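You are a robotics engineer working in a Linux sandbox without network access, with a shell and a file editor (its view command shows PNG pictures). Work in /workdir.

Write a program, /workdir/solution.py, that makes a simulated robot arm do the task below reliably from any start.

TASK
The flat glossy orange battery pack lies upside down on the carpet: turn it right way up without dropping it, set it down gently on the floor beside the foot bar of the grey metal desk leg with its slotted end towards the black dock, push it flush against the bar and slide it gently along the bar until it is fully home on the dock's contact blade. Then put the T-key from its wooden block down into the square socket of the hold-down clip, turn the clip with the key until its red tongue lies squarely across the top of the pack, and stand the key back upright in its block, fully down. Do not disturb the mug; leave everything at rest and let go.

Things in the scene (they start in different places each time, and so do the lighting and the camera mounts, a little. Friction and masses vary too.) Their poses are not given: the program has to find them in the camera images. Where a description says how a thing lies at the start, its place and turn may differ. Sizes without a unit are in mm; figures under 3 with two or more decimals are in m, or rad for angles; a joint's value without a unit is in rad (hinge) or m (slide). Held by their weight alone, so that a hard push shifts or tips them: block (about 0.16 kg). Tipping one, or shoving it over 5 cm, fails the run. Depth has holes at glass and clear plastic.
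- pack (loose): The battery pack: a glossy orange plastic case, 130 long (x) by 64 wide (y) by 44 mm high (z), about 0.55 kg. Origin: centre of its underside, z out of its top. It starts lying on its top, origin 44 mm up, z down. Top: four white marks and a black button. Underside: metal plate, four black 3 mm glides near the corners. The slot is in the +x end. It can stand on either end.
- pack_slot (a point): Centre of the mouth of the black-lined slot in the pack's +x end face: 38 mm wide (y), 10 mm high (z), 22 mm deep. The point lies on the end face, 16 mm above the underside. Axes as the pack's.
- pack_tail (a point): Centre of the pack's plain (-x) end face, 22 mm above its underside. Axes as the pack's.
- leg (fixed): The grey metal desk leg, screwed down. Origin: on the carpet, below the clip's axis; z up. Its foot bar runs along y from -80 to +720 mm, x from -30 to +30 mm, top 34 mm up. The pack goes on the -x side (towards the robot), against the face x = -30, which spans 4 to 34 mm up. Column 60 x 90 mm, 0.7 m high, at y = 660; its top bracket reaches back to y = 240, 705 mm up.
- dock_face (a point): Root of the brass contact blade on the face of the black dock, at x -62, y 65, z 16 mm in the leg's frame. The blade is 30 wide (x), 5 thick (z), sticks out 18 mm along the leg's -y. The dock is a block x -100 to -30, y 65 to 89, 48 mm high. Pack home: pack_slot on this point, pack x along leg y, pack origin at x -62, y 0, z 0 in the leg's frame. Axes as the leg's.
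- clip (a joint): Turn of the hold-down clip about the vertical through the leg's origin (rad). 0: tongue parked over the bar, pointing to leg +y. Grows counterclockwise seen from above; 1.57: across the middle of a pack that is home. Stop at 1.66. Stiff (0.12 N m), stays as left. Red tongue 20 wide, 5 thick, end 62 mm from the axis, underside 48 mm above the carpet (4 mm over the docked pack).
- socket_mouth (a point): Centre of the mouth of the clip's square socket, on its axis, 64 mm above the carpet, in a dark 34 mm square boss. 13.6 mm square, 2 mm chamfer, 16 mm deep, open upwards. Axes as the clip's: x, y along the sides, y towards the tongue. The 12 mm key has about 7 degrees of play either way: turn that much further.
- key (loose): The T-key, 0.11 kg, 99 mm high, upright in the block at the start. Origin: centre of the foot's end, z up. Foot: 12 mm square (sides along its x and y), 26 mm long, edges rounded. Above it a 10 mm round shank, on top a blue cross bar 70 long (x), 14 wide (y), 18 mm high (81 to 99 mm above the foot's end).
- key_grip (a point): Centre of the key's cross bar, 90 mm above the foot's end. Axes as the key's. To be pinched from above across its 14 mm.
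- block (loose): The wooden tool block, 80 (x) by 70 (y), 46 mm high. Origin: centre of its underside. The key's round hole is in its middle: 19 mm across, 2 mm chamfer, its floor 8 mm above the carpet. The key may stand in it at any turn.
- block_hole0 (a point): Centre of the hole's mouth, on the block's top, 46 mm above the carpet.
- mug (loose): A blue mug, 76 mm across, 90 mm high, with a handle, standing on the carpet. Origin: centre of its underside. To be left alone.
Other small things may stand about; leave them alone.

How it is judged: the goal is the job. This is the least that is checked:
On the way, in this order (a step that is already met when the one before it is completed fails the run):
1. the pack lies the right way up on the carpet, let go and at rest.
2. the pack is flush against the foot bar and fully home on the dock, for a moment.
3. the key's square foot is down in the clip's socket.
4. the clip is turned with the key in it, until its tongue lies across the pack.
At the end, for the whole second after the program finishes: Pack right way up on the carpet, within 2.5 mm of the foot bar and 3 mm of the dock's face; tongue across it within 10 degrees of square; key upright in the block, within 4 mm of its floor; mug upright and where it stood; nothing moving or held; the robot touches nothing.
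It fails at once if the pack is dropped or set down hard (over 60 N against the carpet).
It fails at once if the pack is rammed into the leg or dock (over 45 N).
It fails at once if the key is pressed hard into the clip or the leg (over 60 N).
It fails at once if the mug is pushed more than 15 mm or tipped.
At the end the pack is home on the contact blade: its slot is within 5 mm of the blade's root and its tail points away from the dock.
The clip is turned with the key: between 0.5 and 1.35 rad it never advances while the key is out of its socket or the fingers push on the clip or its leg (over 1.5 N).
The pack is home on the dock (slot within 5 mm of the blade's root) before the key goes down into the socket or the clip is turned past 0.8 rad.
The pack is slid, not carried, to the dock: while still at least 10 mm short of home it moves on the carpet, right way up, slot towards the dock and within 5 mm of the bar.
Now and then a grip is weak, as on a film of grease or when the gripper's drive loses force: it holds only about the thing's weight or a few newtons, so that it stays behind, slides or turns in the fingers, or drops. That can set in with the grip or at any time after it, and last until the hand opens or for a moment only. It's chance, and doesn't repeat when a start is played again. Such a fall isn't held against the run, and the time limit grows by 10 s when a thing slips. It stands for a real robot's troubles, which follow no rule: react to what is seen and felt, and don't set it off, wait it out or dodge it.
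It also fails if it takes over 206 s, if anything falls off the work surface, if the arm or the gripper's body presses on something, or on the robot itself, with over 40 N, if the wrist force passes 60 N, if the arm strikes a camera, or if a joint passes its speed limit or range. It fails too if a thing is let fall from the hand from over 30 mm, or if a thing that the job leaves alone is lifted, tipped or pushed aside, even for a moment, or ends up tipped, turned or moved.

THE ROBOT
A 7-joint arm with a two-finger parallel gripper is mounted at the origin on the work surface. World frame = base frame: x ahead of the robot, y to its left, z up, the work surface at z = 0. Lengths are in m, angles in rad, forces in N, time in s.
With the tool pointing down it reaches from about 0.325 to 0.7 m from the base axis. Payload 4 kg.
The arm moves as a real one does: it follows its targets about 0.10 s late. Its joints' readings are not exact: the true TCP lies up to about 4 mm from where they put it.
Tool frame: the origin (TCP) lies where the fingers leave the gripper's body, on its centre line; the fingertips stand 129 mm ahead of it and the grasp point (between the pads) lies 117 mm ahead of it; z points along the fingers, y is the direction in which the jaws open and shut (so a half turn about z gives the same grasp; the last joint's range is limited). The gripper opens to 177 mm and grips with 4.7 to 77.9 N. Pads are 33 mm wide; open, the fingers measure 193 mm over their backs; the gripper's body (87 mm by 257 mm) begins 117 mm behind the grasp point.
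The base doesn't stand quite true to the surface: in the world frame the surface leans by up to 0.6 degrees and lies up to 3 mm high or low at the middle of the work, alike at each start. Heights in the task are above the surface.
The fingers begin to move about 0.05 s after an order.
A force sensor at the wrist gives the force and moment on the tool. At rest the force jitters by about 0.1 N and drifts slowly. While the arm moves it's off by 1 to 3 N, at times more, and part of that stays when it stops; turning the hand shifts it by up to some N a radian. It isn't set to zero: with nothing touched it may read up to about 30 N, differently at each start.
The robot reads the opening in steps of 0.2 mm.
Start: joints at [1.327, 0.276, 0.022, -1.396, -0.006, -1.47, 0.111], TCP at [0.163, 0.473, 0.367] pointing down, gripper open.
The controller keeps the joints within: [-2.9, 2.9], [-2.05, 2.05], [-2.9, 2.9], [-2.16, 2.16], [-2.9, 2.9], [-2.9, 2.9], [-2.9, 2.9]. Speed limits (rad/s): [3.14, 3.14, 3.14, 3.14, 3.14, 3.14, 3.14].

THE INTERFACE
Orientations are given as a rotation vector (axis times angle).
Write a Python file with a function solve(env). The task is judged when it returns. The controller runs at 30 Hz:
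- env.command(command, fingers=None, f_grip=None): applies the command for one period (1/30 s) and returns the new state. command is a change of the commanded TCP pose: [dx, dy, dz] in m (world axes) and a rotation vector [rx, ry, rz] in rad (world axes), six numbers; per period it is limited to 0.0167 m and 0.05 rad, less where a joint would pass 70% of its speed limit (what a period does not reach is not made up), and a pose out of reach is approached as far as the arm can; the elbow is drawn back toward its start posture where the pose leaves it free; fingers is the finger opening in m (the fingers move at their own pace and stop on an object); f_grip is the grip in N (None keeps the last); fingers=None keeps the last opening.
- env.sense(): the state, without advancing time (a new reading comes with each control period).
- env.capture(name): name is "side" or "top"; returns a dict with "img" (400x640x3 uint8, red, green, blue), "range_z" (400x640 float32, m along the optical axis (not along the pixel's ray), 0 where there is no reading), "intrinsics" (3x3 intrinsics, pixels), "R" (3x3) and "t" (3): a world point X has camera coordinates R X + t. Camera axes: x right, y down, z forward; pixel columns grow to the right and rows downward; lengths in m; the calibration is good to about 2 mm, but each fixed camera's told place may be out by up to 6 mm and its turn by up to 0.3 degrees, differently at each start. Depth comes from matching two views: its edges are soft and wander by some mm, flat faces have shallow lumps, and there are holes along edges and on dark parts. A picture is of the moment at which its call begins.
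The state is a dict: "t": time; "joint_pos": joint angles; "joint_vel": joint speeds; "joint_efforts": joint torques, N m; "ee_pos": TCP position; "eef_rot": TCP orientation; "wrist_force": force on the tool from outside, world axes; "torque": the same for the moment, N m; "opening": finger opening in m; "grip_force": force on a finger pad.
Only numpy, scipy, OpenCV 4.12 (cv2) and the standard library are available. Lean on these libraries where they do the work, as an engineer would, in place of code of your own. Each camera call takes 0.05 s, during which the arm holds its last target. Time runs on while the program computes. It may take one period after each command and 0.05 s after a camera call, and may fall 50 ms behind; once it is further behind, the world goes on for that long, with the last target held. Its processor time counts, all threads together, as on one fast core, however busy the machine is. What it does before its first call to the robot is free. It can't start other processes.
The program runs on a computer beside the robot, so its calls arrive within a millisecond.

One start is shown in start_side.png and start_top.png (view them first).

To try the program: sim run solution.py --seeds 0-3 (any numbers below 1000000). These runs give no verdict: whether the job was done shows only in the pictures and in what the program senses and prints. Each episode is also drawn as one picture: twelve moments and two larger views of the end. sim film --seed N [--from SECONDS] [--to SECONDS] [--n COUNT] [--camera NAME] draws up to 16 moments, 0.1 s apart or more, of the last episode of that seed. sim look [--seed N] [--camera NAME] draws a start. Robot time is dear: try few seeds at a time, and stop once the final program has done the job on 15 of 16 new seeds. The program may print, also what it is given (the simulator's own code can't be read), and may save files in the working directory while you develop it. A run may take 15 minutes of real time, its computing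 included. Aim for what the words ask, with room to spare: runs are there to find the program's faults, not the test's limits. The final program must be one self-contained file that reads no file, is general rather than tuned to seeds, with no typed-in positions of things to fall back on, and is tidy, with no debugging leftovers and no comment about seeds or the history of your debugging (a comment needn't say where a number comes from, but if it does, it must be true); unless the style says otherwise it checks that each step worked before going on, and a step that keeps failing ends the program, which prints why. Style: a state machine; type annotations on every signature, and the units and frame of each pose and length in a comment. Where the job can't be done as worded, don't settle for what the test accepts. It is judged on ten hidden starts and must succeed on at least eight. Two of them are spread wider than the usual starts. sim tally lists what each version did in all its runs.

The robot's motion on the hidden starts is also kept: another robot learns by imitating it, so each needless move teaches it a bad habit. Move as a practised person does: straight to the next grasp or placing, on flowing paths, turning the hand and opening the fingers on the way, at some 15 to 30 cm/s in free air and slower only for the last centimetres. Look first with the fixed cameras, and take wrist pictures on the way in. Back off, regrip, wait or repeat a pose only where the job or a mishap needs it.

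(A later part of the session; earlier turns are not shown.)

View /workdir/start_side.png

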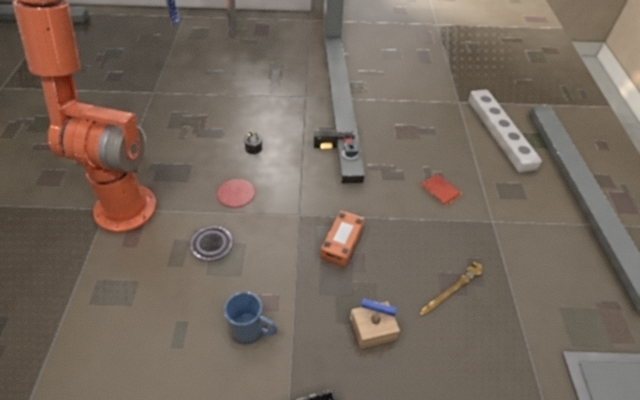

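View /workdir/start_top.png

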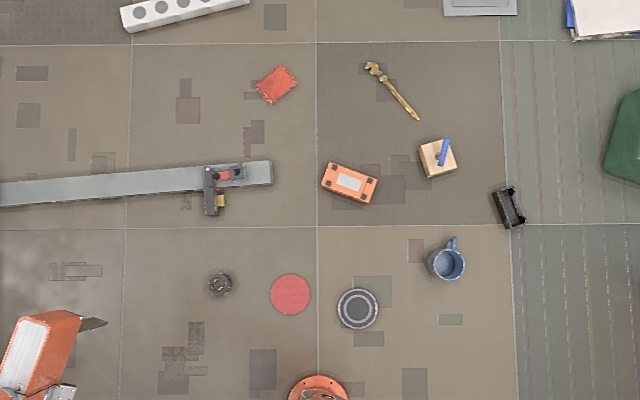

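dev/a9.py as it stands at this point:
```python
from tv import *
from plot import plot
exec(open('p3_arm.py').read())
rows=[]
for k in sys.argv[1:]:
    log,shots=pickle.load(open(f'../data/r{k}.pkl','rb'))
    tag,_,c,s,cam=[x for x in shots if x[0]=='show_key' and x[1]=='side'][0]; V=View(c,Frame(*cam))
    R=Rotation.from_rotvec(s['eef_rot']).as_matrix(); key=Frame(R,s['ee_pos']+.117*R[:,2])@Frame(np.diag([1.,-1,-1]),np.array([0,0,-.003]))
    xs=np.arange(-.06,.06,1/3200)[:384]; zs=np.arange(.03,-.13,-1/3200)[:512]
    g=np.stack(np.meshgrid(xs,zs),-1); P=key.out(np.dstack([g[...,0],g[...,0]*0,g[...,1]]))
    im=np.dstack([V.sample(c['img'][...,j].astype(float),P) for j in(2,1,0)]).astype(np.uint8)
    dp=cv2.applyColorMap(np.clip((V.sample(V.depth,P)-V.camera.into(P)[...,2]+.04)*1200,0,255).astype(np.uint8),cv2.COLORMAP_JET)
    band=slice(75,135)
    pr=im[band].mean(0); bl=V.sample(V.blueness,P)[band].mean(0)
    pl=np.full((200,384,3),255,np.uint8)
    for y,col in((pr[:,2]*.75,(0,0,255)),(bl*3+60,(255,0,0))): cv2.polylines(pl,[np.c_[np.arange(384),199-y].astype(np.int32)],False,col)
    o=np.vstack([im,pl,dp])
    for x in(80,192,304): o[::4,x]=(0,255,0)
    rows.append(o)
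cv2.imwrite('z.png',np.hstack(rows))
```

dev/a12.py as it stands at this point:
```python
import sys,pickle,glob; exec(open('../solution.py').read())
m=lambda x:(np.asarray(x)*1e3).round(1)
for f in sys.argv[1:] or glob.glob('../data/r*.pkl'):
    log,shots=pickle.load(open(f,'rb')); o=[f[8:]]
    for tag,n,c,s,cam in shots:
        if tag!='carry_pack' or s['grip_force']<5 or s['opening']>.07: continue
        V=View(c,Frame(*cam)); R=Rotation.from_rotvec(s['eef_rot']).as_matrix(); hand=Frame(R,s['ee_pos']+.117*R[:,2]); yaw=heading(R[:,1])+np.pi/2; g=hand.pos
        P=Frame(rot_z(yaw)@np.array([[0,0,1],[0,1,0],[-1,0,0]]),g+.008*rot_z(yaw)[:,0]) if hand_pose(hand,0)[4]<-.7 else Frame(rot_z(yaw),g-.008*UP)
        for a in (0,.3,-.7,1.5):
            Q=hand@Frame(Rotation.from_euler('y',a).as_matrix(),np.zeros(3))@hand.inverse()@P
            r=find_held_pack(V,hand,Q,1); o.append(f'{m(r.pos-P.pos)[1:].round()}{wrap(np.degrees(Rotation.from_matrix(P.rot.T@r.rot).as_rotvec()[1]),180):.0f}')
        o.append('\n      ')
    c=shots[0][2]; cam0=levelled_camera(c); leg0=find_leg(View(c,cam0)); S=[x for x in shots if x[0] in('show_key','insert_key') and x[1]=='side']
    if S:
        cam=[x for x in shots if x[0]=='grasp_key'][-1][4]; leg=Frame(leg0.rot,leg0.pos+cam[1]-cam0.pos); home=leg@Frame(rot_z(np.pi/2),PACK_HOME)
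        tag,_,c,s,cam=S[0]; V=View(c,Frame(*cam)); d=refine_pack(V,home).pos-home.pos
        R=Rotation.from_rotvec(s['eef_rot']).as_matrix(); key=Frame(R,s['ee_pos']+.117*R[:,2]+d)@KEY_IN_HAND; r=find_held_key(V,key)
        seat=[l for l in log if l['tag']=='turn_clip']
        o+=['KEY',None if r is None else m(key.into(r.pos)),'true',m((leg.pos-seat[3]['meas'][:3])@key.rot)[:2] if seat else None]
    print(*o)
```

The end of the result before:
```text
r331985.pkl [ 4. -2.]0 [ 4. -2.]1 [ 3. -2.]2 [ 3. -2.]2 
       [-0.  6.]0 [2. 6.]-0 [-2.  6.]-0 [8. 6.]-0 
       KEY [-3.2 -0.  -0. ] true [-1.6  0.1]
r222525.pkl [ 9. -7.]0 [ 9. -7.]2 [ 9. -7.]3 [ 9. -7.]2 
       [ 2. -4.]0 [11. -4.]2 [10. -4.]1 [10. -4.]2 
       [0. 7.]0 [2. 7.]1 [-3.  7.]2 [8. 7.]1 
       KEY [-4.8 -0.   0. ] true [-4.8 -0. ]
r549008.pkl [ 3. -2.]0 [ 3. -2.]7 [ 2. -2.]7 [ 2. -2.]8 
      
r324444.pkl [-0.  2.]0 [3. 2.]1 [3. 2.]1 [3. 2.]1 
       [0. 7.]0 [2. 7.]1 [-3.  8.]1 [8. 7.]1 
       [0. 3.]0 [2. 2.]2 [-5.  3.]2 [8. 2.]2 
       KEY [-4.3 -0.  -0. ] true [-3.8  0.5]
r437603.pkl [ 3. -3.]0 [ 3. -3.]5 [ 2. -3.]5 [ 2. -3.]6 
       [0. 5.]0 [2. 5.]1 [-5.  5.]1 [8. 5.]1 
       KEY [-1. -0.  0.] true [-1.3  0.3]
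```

```bash
cd /workdir; sim run dev/run.py --seeds 5-12 | grep -v drawn
```

```text
seed 5: ran (37.86 s, 0.26 s of it while the program computed)
  peaks (forces smoothed over 0.04 s; joint_speed as a share of its limit): {'wrist_N': 23.85, 'joint_speed': 0.59}
  printed:
    id 367989 | survey@0.0 clip=8.5 rc[0.3,-0.8] | grasp_pack@0.2 plan[95,45,86,-45][-92.0,-93.0] | carry_pack@4.3 held[0.2,3.1,-2.8],0.0d rc[-1.0,-2.9] | grasp_pack@7.7 plan[85,55,86,-35][-87.0,-42.0] | carry_pack@10.3 held[0.0,0.0,2.1],0.0d rc[1.1,1.0] | push_to_bar@14.1 rc[1.2,-0.1] | slide_home@16.6 rc[0.0,0.3] | grasp_key@19.9 pack[0.2,-0.5],-0.2d | show_key@23.7 pack[-2.2,2.0],-0.4d key[-2.0,-0.0,0.0],0.0d | insert_key@26.9 seat[-0.5,-0.2,-14.3] F[-0.4,0.5,9.7] | turn_clip@28.3 free0.0 tzmin-0.05 Fmax12 | return_key@30.2 clip=88.5 seat[-0.0,-0.2,-38.2] F[-0.4,0.9,5.8] | DONE
seed 6: ran (45.06 s, 0.26 s of it while the program computed)
  peaks (forces smoothed over 0.04 s; joint_speed as a share of its limit): {'wrist_N': 23.2, 'joint_speed': 0.59}
  printed:
    id 563908 | survey@0.0 clip=8.0 rc[3.1,2.4] | grasp_pack@0.2 plan[92,35,88,-55][-92.0,-93.0] | carry_pack@3.9 held[0.2,6.1,-1.6],0.0d rc[0.6,-3.1] | grasp_pack@7.4 plan[87,55,88,-35][-87.0,-42.0] | carry_pack@10.2 held[0.0,0.0,2.5],0.0d rc[0.5,0.2] | push_to_bar@13.9 rc[0.3,-0.0] | slide_home@16.4 rc[-0.0,-0.6] | grasp_key@19.7 pack[-1.7,-1.0],-0.4d | show_key@23.1 pack[-0.7,-1.0],-1.2d key[-3.0,0.0,-0.0],0.0d | insert_key@26.2 press(z67.2 F[-0.2,0.4,7.0] d[-0.0,0.2,-0.1]) press(z67.3 F[-0.6,-0.7,9.4] d[-0.3,0.7,0.1]) press(z67.3 F[-0.3,0.3,11.5] d[0.0,-0.1,0.0]) press(z67.3 F[0.0,1.0,12.4] d[-0.0,-0.0,0.1]) press(z67.5 F[-0.4,0.3,5.0] d[0.1,-0.4,-0.1]) seat[3.3,-1.4,-12.5] F[-4.4,-0.1,9.3] | turn_clip@35.8 free15.7 tzmin-0.09 Fmax20 | return_key@37.6 clip=88.5 seat[0.3,0.0,-36.4] F[-1.4,1.9,12.1] | DONE
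seed 7: ran (36.99 s, 0.26 s of it while the program computed)
  peaks (forces smoothed over 0.04 s; joint_speed as a share of its limit): {'wrist_N': 23.25, 'joint_speed': 0.61}
  printed:
    id 375770 | survey@0.0 clip=3.8 rc[-0.8,0.7] | grasp_pack@0.2 plan[97,45,86,-45][-92.0,-93.0] | carry_pack@4.1 held[-0.1,-0.8,-0.6],0.0d rc[3.1,-0.6] | grasp_pack@7.5 plan[86,55,86,-35][-87.0,-42.0] | carry_pack@10.1 held[0.0,0.1,2.7],0.0d rc[0.0,-2.7] | push_to_bar@13.8 rc[1.2,-0.1] | slide_home@16.3 rc[0.2,2.1] | grasp_key@19.5 pack[-1.1,-1.3],-0.2d | show_key@23.0 pack[-2.0,-1.0],-0.6d key[-4.3,-0.0,0.0],-0.0d | insert_key@26.1 seat[0.9,-1.1,-14.3] F[-0.1,0.8,10.6] | turn_clip@27.6 free13.7 tzmin-0.14 Fmax13 | return_key@29.5 clip=89.5 seat[0.1,-0.0,-38.1] F[-0.1,0.8,5.8] | DONE
seed 8: ran (37.6 s, 0.2 s of it while the program computed)
  peaks (forces smoothed over 0.04 s; joint_speed as a share of its limit): {'wrist_N': 23.56, 'joint_speed': 0.56}
  printed:
    id 675511 | survey@0.0 clip=14.5 rc[-0.5,-2.7] | grasp_pack@0.2 plan[87,35,95,-55][-92.0,-93.0] | carry_pack@4.2 held[-0.0,0.7,3.5],0.0d rc[-0.8,2.8] | grasp_pack@7.6 plan[94,55,95,-35][-87.0,-42.0] | carry_pack@10.4 held[-0.0,0.1,3.5],0.0d rc[1.2,-2.0] | push_to_bar@14.2 rc[0.3,0.0] | slide_home@16.7 rc[-0.1,1.7] | grasp_key@19.9 pack[-0.6,-1.7],-0.3d | show_key@23.6 pack[-2.1,-0.6],-0.4d key[-3.2,-0.0,-0.0],0.0d | insert_key@26.8 seat[-0.2,-0.3,-14.2] F[-0.6,-0.4,5.8] | turn_clip@28.2 free13.5 tzmin-0.16 Fmax12 | return_key@30.0 clip=89.7 seat[0.0,-0.3,-38.3] F[-0.2,1.0,13.5] | DONE
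seed 9: ran (36.91 s, 0.24 s of it while the program computed)
  peaks (forces smoothed over 0.04 s; joint_speed as a share of its limit): {'wrist_N': 24.01, 'joint_speed': 0.51}
  printed:
    id 262128 | survey@0.0 clip=3.5 rc[-5.9,1.3] | grasp_pack@0.2 plan[103,35,94,-55][-92.0,-93.0] | carry_pack@3.9 held[-0.4,5.1,-4.2],0.0d rc[-2.3,-7.1] | grasp_pack@7.3 plan[94,55,94,-35][-87.0,-42.0] | carry_pack@10.1 held[-0.0,0.1,2.1],0.0d rc[1.2,0.7] | push_to_bar@13.9 rc[1.6,0.1] | slide_home@16.5 rc[-0.1,0.9] | grasp_key@19.8 pack[0.5,-0.5],0.3d | show_key@23.2 pack[-0.9,0.7],0.2d key[-2.7,0.0,0.0],0.0d | insert_key@26.2 seat[-0.2,-0.0,-14.4] F[-0.2,0.2,4.5] | turn_clip@27.6 free13.5 tzmin-0.30 Fmax12 | return_key@29.5 clip=87.5 seat[0.0,-0.2,-38.1] F[-0.2,0.8,5.3] | DONE
seed 10: ran (37.08 s, 0.18 s of it while the program computed)
  peaks (forces smoothed over 0.04 s; joint_speed as a share of its limit): {'wrist_N': 22.83, 'joint_speed': 0.59}
  printed:
    id 628892 | survey@0.0 clip=2.5 rc[-1.1,2.1] | grasp_pack@0.2 plan[100,45,84,-45][-92.0,-93.0] | carry_pack@4.0 held[-0.0,-0.2,-3.9],0.0d rc[0.0,-5.3] | grasp_pack@7.4 plan[83,55,84,-35][-87.0,-42.0] | carry_pack@10.0 held[0.0,0.0,2.5],0.0d rc[1.1,0.9] | push_to_bar@13.8 rc[1.1,-0.1] | slide_home@16.3 rc[-0.1,-0.7] | grasp_key@19.6 pack[0.3,-1.9],-0.1d | show_key@23.1 pack[-0.8,-1.7],-0.0d key[-1.7,-0.0,-0.0],-0.0d | insert_key@26.1 seat[0.2,-0.2,-14.3] F[-0.4,0.4,8.1] | turn_clip@27.6 free0.0 tzmin-0.02 Fmax11 | return_key@29.6 clip=90.5 seat[0.2,-0.0,-38.2] F[-0.1,1.1,11.5] | DONE
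seed 11: ran (36.66 s, 0.23 s of it while the program computed)
  peaks (forces smoothed over 0.04 s; joint_speed as a share of its limit): {'wrist_N': 23.87, 'joint_speed': 0.68}
  printed:
    id 218114 | survey@0.0 clip=15.2 rc[3.7,-1.8] | grasp_pack@0.2 plan[98,45,83,-45][-92.0,-93.0] | carry_pack@4.1 held[0.4,2.7,2.5],0.0d rc[3.2,-1.2] | grasp_pack@7.5 plan[82,55,83,-35][-87.0,-42.0] | carry_pack@10.2 held[0.0,0.0,2.6],0.0d rc[0.6,0.4] | push_to_bar@13.9 rc[0.5,-0.1] | slide_home@16.4 rc[-0.1,-0.6] | grasp_key@19.6 pack[-1.2,-1.3],0.3d | show_key@23.0 pack[-1.2,-2.7],0.1d key[-5.2,0.0,0.0],0.0d | insert_key@26.0 seat[-0.1,-0.2,-14.4] F[-0.5,0.2,6.0] | turn_clip@27.5 free13.5 tzmin-0.17 Fmax11 | return_key@29.2 clip=89.7 seat[0.0,-0.2,-38.2] F[-0.4,0.4,6.4] | DONE
seed 12: ran (37.71 s, 0.17 s of it while the program computed)
  peaks (forces smoothed over 0.04 s; joint_speed as a share of its limit): {'wrist_N': 22.81, 'joint_speed': 0.66}
  printed:
    id 466031 | survey@0.0 clip=10.0 rc[-2.4,-0.6] | grasp_pack@0.2 plan[76,35,84,-55][-92.0,-93.0] | carry_pack@4.4 held[0.3,2.8,-5.2],0.0d rc[0.8,-5.3] | grasp_pack@7.7 plan[84,55,84,-35][-87.0,-42.0] | carry_pack@10.5 held[0.0,0.0,1.8],0.0d rc[0.5,-0.1] | push_to_bar@14.2 rc[1.4,-0.1] | slide_home@16.8 rc[0.0,0.4] | grasp_key@20.0 pack[0.5,-0.9],0.2d | show_key@23.7 pack[-3.8,-0.2],0.3d key[-3.7,-0.0,-0.0],-0.0d | insert_key@26.9 seat[-0.2,-0.1,-14.2] F[-0.7,0.0,5.8] | turn_clip@28.3 free7.5 tzmin-0.55 Fmax12 | return_key@30.1 clip=88.5 seat[0.1,-0.1,-38.1] F[-0.0,0.2,5.3] | DONE
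8 run
```

```bash
cd /workdir/dev; cat > a13.py <<'E'
import pickle,glob,numpy as np
for f in glob.glob('../data/r*.pkl'):
    log,shots=pickle.load(open(f,'rb')); L=[l for l in log if l['tag']=='slide_home']
    if not L: continue
    yaw=L[-1]['ref'][3]; u=np.array([np.cos(yaw),np.sin(yaw),0]); v=np.array([u[1],-u[0],0]); F=np.array([l['wrist_force'] for l in L]); F-=np.median(F[30:40],0); P=np.array([l['meas'][:3] for l in L]); y=(P-P[-1])@u*1e3; x=(P-P[-1])@v*1e3; fy=-F@u
    C=[l for l in log if l['tag']=='carry_pack']; fz=np.array([l['wrist_force'][2] for l in C])
    print(f[8:],'y at 6,10,15N',[round(y[45+np.argmax(fy[45:]>k)],1) for k in(6,10,15)],'x at y=-40..',[round(float(np.interp(k,y[45:],x[45:])),1) for k in(-40,-30,-20,-10,-3)],'fy',[round(float(np.interp(k,y[45:],fy[45:])),1) for k in(-30,-10,-3)],'fx',[round(float(np.interp(k,y[45:],(F@v)[45:])),1) for k in(-30,-10,-3,0)],'setdown',round(np.ptp(fz),1))
E
python3 a13.py | sed 's/np.float64//g'; python3 a9.py 563908 375770 218114 466031 367989
```

View /workdir/dev/z.png

```text
r331985.pkl y at 6,10,15N [(-0.1), (-0.1), (-0.0)] x at y=-40.. [-2.2, -3.1, -2.3, -1.1, 0.0] fy [1.9, 2.4, 2.4] fx [-0.9, -2.4, -1.5, -8.0] setdown 15.3
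r675511.pkl y at 6,10,15N [(-0.4), (-0.4), (-0.1)] x at y=-40.. [-2.6, -3.2, -2.5, -1.2, 0.2] fy [1.5, 2.1, 1.8] fx [0.8, -1.8, -0.7, -3.0] setdown 11.2
r367989.pkl y at 6,10,15N [(-0.2), (-0.1), (-0.1)] x at y=-40.. [-2.2, -2.9, -2.0, -0.4, 0.0] fy [0.9, 1.4, 1.2] fx [-0.6, -1.6, -1.3, -6.6] setdown 15.6
r222525.pkl y at 6,10,15N [(-0.5), (-0.4), (-0.2)] x at y=-40.. [-2.6, -2.8, -2.8, -1.2, -0.1] fy [0.9, 1.5, 2.3] fx [0.7, -1.3, -1.7, -3.8] setdown 13.1
r262128.pkl y at 6,10,15N [(-0.3), (-0.2), (-0.1)] x at y=-40.. [-3.0, -3.6, -3.1, -2.1, -0.0] fy [1.4, 2.3, 1.9] fx [0.0, -2.8, -2.8, -3.7] setdown 13.2
r218114.pkl y at 6,10,15N [(-0.2), (-0.1), (-0.0)] x at y=-40.. [-2.1, -2.9, -1.8, -0.9, -0.0] fy [1.1, 1.3, 1.1] fx [-0.6, -1.7, -2.6, -7.3] setdown 15.4
r466031.pkl y at 6,10,15N [(-0.1), (-0.1), (0.0)] x at y=-40.. [-2.3, -2.8, -2.2, -1.8, -1.1] fy [1.3, 2.5, 2.1] fx [0.1, -3.2, -2.9, -3.9] setdown 15.0
r324444.pkl y at 6,10,15N [(-0.4), (-0.3), (-0.2)] x at y=-40.. [-2.7, -3.6, -2.5, -1.3, 0.1] fy [1.8, 2.2, 2.4] fx [-0.1, -1.7, -2.1, -3.9] setdown 14.3
r437603.pkl y at 6,10,15N [(-0.1), (-0.1), (-0.0)] x at y=-40.. [-2.1, -2.9, -2.0, -0.6, -0.0] fy [1.2, 2.0, 2.1] fx [-0.2, -1.9, -1.8, -6.5] setdown 16.1
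r563908.pkl y at 6,10,15N [(-0.3), (-0.2), (-0.2)] x at y=-40.. [-1.8, -2.7, -1.6, 0.0, 0.2] fy [1.1, 1.1, 1.2] fx [-0.5, -1.8, -2.1, -5.2] setdown 16.1
r375770.pkl y at 6,10,15N [(-0.1), (-0.1), (-0.1)] x at y=-40.. [-2.1, -3.0, -2.0, -0.7, -0.0] fy [1.9, 1.2, 1.4] fx [0.2, -1.1, -1.3, -7.4] setdown 13.8
r628892.pkl y at 6,10,15N [(-0.2), (-0.1), (-0.1)] x at y=-40.. [-2.1, -3.0, -2.0, -0.5, -0.0] fy [1.6, 1.3, 1.4] fx [-0.5, -2.1, -2.0, -7.0] setdown 14.1
```

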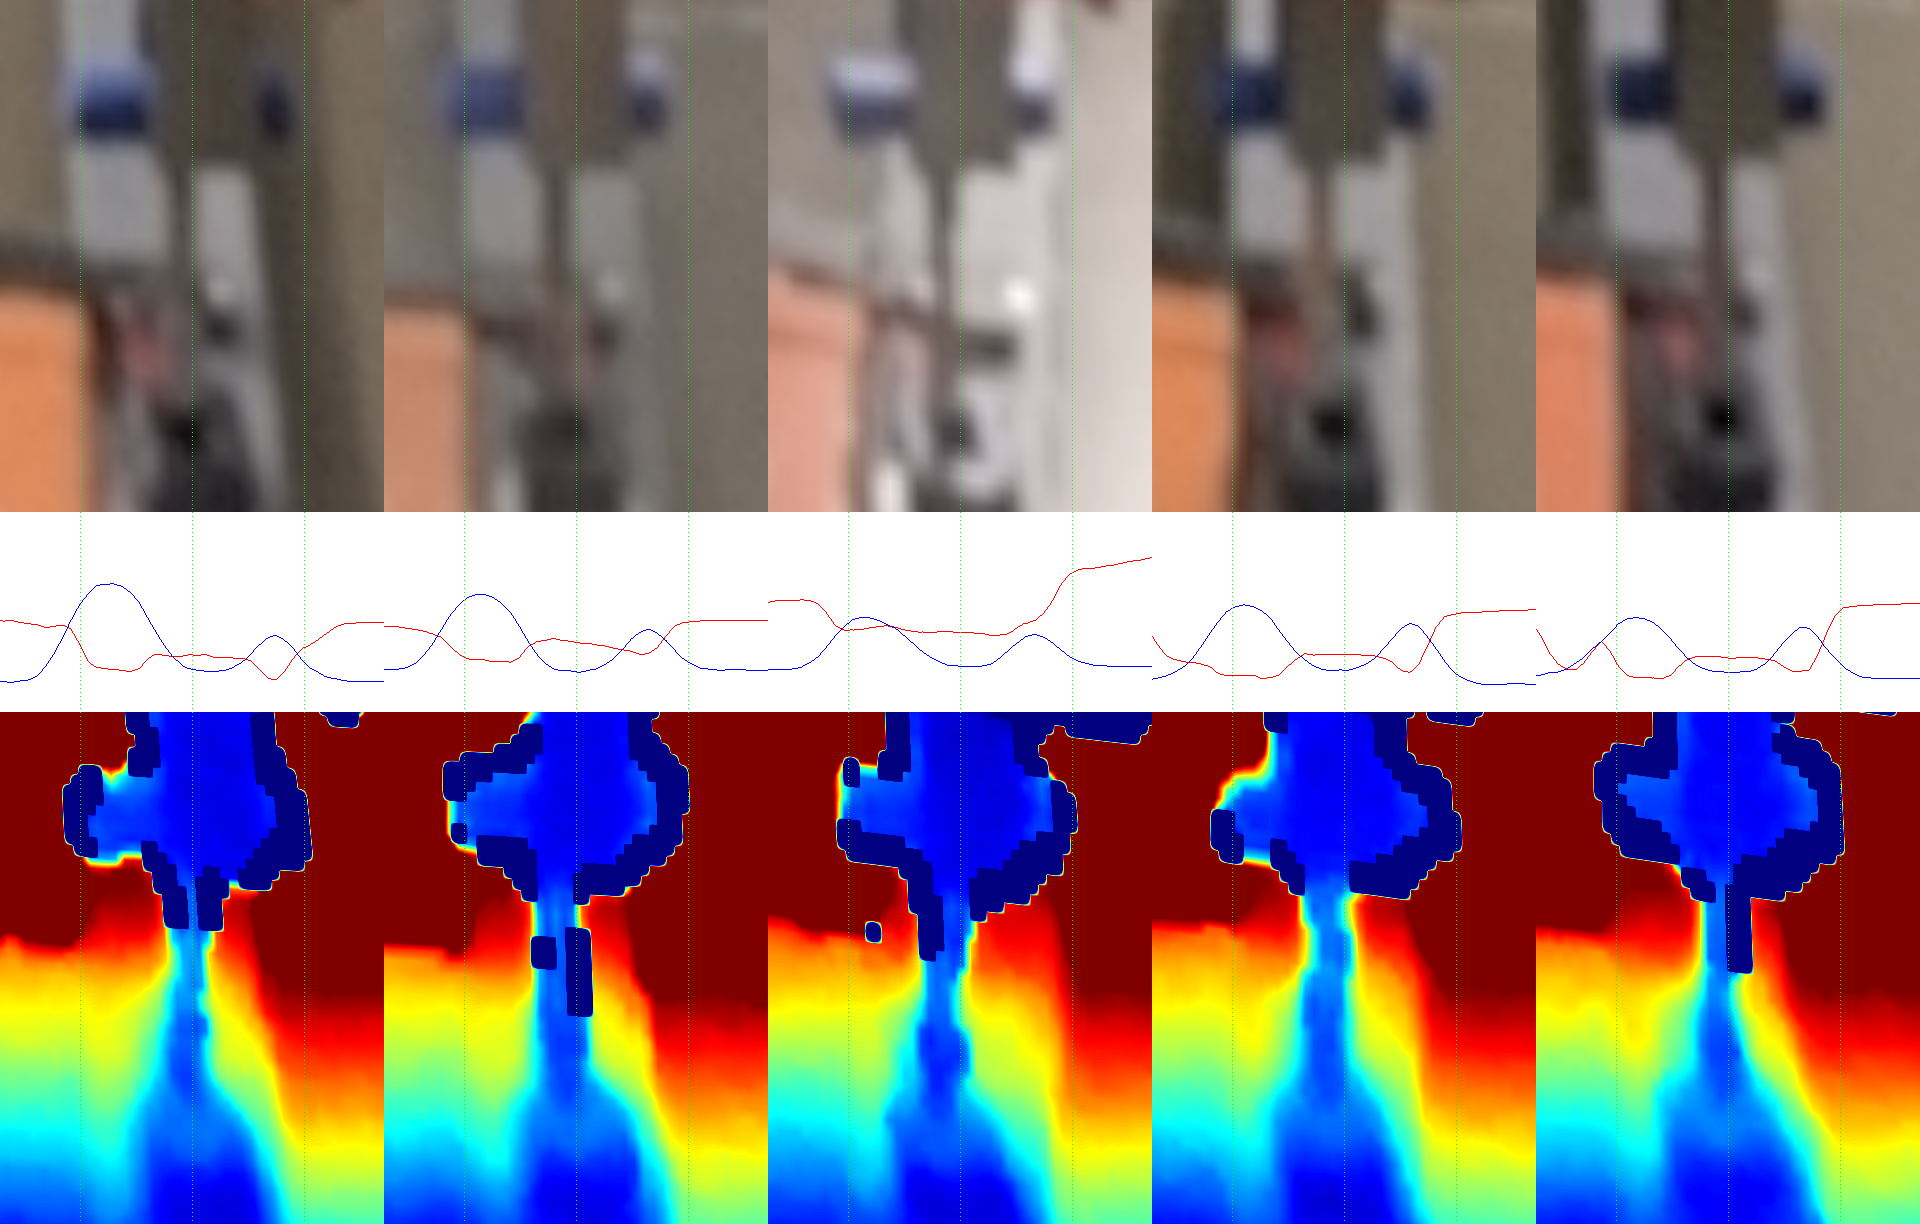

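```bash
cd /workdir/dev; python3 - <<'E'
import pickle,numpy as np
log,shots=pickle.load(open('../data/r563908.pkl','rb'))
L=[l for l in log if 22.4<l['t']<23.9]
for l in L[::2]: print(round(l['t'],2),((l['meas'][:3]-L[0]['meas'][:3])*1e3).round(1),(l['wrist_force']-L[0]['wrist_force']).round(1),(l['torque']-L[0]['torque']).round(2),l['opening'],round(l['grip_force']))
L=[l for l in log if 26<l['t']<36]; o=[l for l in log if l['tag']=='insert_key'][20]['ref'][:3]
for l in L[::6]: print(round(l['t'],2),((l['ref'][:3]-o)*1e3).round(1),((l['meas'][:3]-o)*1e3).round(1),(l['wrist_force']-L[0]['wrist_force']).round(1),(l['torque']-L[0]['torque']).round(2))
E
```

```text
22.41 [0. 0. 0.] [0. 0. 0.] [0. 0. 0.] 0.042075 0
22.52 [-1.2 -1.6 -2. ] [-0.3  0.4  0.5] [ 0.02  0.   -0.01] 0.042075 0
22.59 [-1.6 -2.2 -2.6] [0.  0.1 0.2] [ 0.   -0.   -0.02] 0.042075 0
22.66 [-1.8 -2.5 -2.7] [-0.5  0.5 -0. ] [ 0.03  0.   -0.01] 0.042075 0
22.73 [-1.6 -2.7 -1.8] [-0.1  0.6  0.4] [ 0.03 -0.01 -0.  ] 0.042075 0
22.79 [-1.4 -2.9 -0.6] [0.  0.2 0.6] [ 0.03 -0.   -0.01] 0.042075 0
22.86 [-1.1 -3.   0.5] [0.1 0.4 0.5] [ 0.04  0.   -0.01] 0.042075 0
22.93 [-0.9 -3.   1.4] [-0.1  0.4  0.5] [ 0.03  0.   -0.02] 0.037575 0
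22.99 [-0.8 -3.   1.8] [0.  0.3 0.7] [ 0.03 -0.   -0.01] 0.02655 0
23.06 [-0.8 -3.   2. ] [-0.7 -0.7  0.6] [ 0.01 -0.05  0.01] 0.013949999999999999 12
23.12 [-1. -3.  2.] [-0.1  0.2 -0.1] [ 0.03  0.02 -0.01] 0.013725 50
23.19 [-1. -3.  2.] [-0.1 -0.  -0. ] [ 0.03  0.04 -0.  ] 0.013725 50
23.26 [-1. -3.  2.] [0.  0.2 0.3] [ 0.04  0.01 -0.  ] 0.013725 50
23.32 [-0.9 -2.9  2.2] [ 0.2  0.3 -0.4] [ 0.03  0.02 -0.01] 0.013949999999999999 8
23.39 [-0.5 -3.1  3. ] [ 0.3  0.1 -0.1] [-0.02 -0.08 -0.  ] 0.013949999999999999 7
23.46 [-1.4 -2.7  4.4] [ 0.2  0.6 -1.4] [0.03 0.02 0.  ] 0.013725 50
23.52 [-2.8 -2.1  7.9] [-0.3  0.4 -1. ] [ 0.05  0.02 -0.  ] 0.013725 50
23.59 [-3.2 -2.  14.4] [ 0.2  0.1 -0. ] [ 0.02 -0.01 -0.  ] 0.013725 50
23.66 [-2.3 -2.5 22.4] [ 0.5 -0.2 -0.4] [ 0.02 -0.01 -0.01] 0.013725 50
23.73 [-1.4 -2.8 30.8] [-0.6 -0.8 -0.6] [ 0.04 -0.   -0.01] 0.013725 50
23.79 [-1.  -3.  39.1] [ 0.1  0.6 -0.2] [ 0.02 -0.01 -0.  ] 0.013725 50
23.86 [-0.8 -3.1 47.2] [-1.2  0.4  0. ] [ 0.02 -0.    0.  ] 0.013725 50
26.02 [-3.  -0.3 14.4] [-3.3 -2.7 17.5] [0. 0. 0.] [0. 0. 0.]
26.27 [-3.  -0.3 13.7] [-2.1 -1.9 11.9] [ 0.3 -0.5 -0.4] [-0.05  0.    0.01]
26.48 [-2.  -0.2 11.1] [-2.6 -1.3 10.5] [-0.3 -0.4  0. ] [-0.07  0.01 -0.  ]
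26.68 [-0.3 -0.   4.8] [-1.4 -0.2  6.1] [-0.3  0.  -0.3] [-0.06  0.01  0.  ]
26.88 [0. 0. 0.] [-0.6  0.3  1.2] [-0.2 -0.1  4.2] [0.03 0.11 0.  ]
27.07 [-0.6  0.5  0.9] [-0.6  0.5  0.9] [-0.1 -0.4  6.8] [-0.08  0.07  0.01]
27.27 [-0.7  0.4  0.9] [-0.7  0.4  0.9] [-0.  -0.2  8.5] [-0.04  0.09  0.  ]
27.48 [-0.7  0.5  1.2] [-0.7  0.5  0.8] [-0.1 -0.2  9.8] [-0.03  0.09  0.01]
27.68 [-0.7  0.5  3.2] [-0.6  0.4  0.8] [ 0.3 -0.2 10.1] [-0.02  0.04  0.  ]
27.88 [-0.7  0.5  3.9] [-0.6  0.4  0.9] [ 0.2 -0.6  7.4] [-0.12 -0.    0.  ]
28.07 [-0.9  1.5  3.9] [-0.7  0.3  1.1] [ 0.7 -0.1  3.4] [-0.02 -0.17  0.02]
28.27 [-1.2  3.2  1.7] [-1.4  0.5  1.4] [-0.1 -0.3 -0.1] [-0.07  0.   -0.01]
28.48 [-1.3  3.3 -2.6] [-0.3  3.   1.5] [ 0.3 -0.9  4.3] [-0.25 -0.02  0.01]
28.68 [-0.7  3.3  1.3] [-0.7  3.3  1.3] [ 0.  -0.5  0.5] [-0.06 -0.01  0.  ]
28.88 [-1.   3.7  1.4] [-1.   3.7  1.4] [-0.5 -1.5  7.1] [-0.38  0.25  0.02]
29.07 [-0.9  3.9  1.1] [-0.9  3.9  1.1] [-1.2 -1.5 13.2] [-0.43  0.48  0.01]
29.27 [-1.2  3.8  1.1] [-1.2  3.8  1.1] [-0.3 -1.5 12.2] [-0.35  0.09  0.01]
29.48 [-1.2  3.8  2.4] [-1.2  3.7  1.1] [ 0.3 -1.2 12.2] [-0.27 -0.06  0.01]
29.68 [-1.2  3.8  4. ] [-1.4  3.9  1.4] [ 0.2 -0.3 -0.9] [-0.07 -0.    0.01]
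29.88 [-1.4  3.5  4.2] [-3.   3.4  2.4] [ 0.1 -0.1 -0.2] [-0.05  0.   -0.  ]
30.07 [-2.8  1.5  3.7] [-2.   4.3  2.7] [-0.5  0.6 -0.5] [0.04 0.06 0.  ]
30.27 [-3.5  0.5  0.3] [-2.3  1.2  1.5] [0.1 0.5 4.9] [0.17 0.14 0.  ]
30.48 [-2.4  0.6  1.1] [-2.4  0.6  1.1] [-0.5  0.6  8.3] [ 0.31  0.19 -0.04]
30.68 [-2.4  0.5  1.2] [-2.4  0.5  1.2] [-0.4  0.8  8.3] [ 0.3   0.21 -0.01]
30.88 [-2.4  0.5  1.5] [-2.4  0.5  1.1] [-0.3  0.4  8.3] [ 0.25  0.19 -0.01]
31.07 [-2.4  0.5  3.5] [-2.5  0.6  1.2] [ 0.7 -0.1  3.8] [ 0.04 -0.22 -0.01]
31.27 [-2.4  0.5  4.1] [-4.2  0.1  1.4] [-0.1 -0.2 -0.7] [-0.06  0.01 -0.  ]
31.48 [-1.   1.2  4.3] [-2.4  0.2  3.3] [-0.5 -0.8 -0.4] [-0.06  0.01  0.  ]
31.68 [1.8 2.6 2.8] [1.5 1.9 7.1] [ 0.2 -0.   0.1] [-0.04 -0.01  0.01]
31.88 [ 2.2  2.7 -1.4] [2.2 2.4 2.8] [ 0.  -0.4  0.3] [-0.05  0.01 -0.  ]
32.08 [3.6 2.9 1.1] [3.6 2.9 1.1] [-0.7  0.6  8.4] [0.25 0.32 0.  ]
32.27 [3.5 2.9 1.2] [3.5 2.9 1.2] [-0.5  0.4  6.5] [ 0.27  0.17 -0.  ]
32.48 [3.5 2.9 1.2] [3.5 3.  1.2] [-0.4  0.5  6.5] [ 0.24  0.21 -0.  ]
32.67 [3.5 2.9 2.8] [3.5 3.  1.2] [-0.2  0.3  4.6] [ 0.16  0.12 -0.  ]
32.88 [3.5 2.9 4.1] [3.5 3.  1.5] [ 0.1 -0.1 -0.3] [-0.06  0.02 -0.  ]
33.08 [3.  2.4 4.2] [3.4 3.1 2.5] [-0.1 -0.3 -0.2] [-0.06  0.01 -0.01]
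33.27 [-0.3 -0.9  4.2] [2.7 2.9 3.1] [ 0.2 -0.3 -0.1] [-0.05 -0.04  0.  ]
33.48 [-2.2 -2.7  1.3] [-2.3 -1.2  3.3] [-0.3 -0.1 -0.1] [-0.08  0.02  0.  ]
33.67 [-2.5 -2.8  1.3] [-2.5 -2.8  1.3] [-0.3 -0.1  0. ] [-0.05  0.01 -0.  ]
33.88 [-2.6 -3.2  1.3] [-2.6 -3.2  1.3] [-0.3  0.4  6.9] [ 0.17  0.17 -0.01]
34.08 [-2.6 -3.3  1.2] [-2.6 -3.3  1.2] [-1.1  0.4  9.1] [ 0.17  0.42 -0.  ]
34.27 [-2.6 -3.3  2.5] [-2.6 -3.3  1.2] [-1.   0.4  9.3] [ 0.16  0.42 -0.  ]
34.48 [-2.6 -3.3  4.1] [-2.7 -3.3  1.4] [0.7 0.5 0.2] [ 0.02 -0.07  0.02]
34.67 [-2.3 -3.2  4.2] [-3.  -4.2  3.2] [ 0.2 -0.1 -0.5] [-0.06  0.01  0.01]
34.88 [ 1.1 -1.6  4.2] [-0.6 -2.1  5. ] [-0.3  0.5 -0.3] [-0.05  0.02  0.01]
35.08 [ 3.4 -0.6  1.5] [ 3.1 -0.4  2.7] [ 0.2 -0.1  0.2] [-0.04 -0.02  0.01]
35.27 [ 3.5 -0.5 -2.9] [ 3.3 -0.4  0.2] [-0.9 -0.4  0.7] [-0.1   0.29 -0.  ]
35.48 [ 3.5 -0.5 -8.7] [ 3.1 -0.1 -6. ] [-1.1 -0.2  0. ] [-0.07  0.48  0.01]
35.67 [  3.5  -0.5 -14.2] [  3.2  -1.  -12.5] [-2.3 -0.8 -0.2] [-0.13  0.75  0.02]
35.88 [  3.4  -1.3 -14.6] [  3.4  -1.4 -14.8] [-4.9 -0.2 10.1] [-0.03  1.64  0.01]
```

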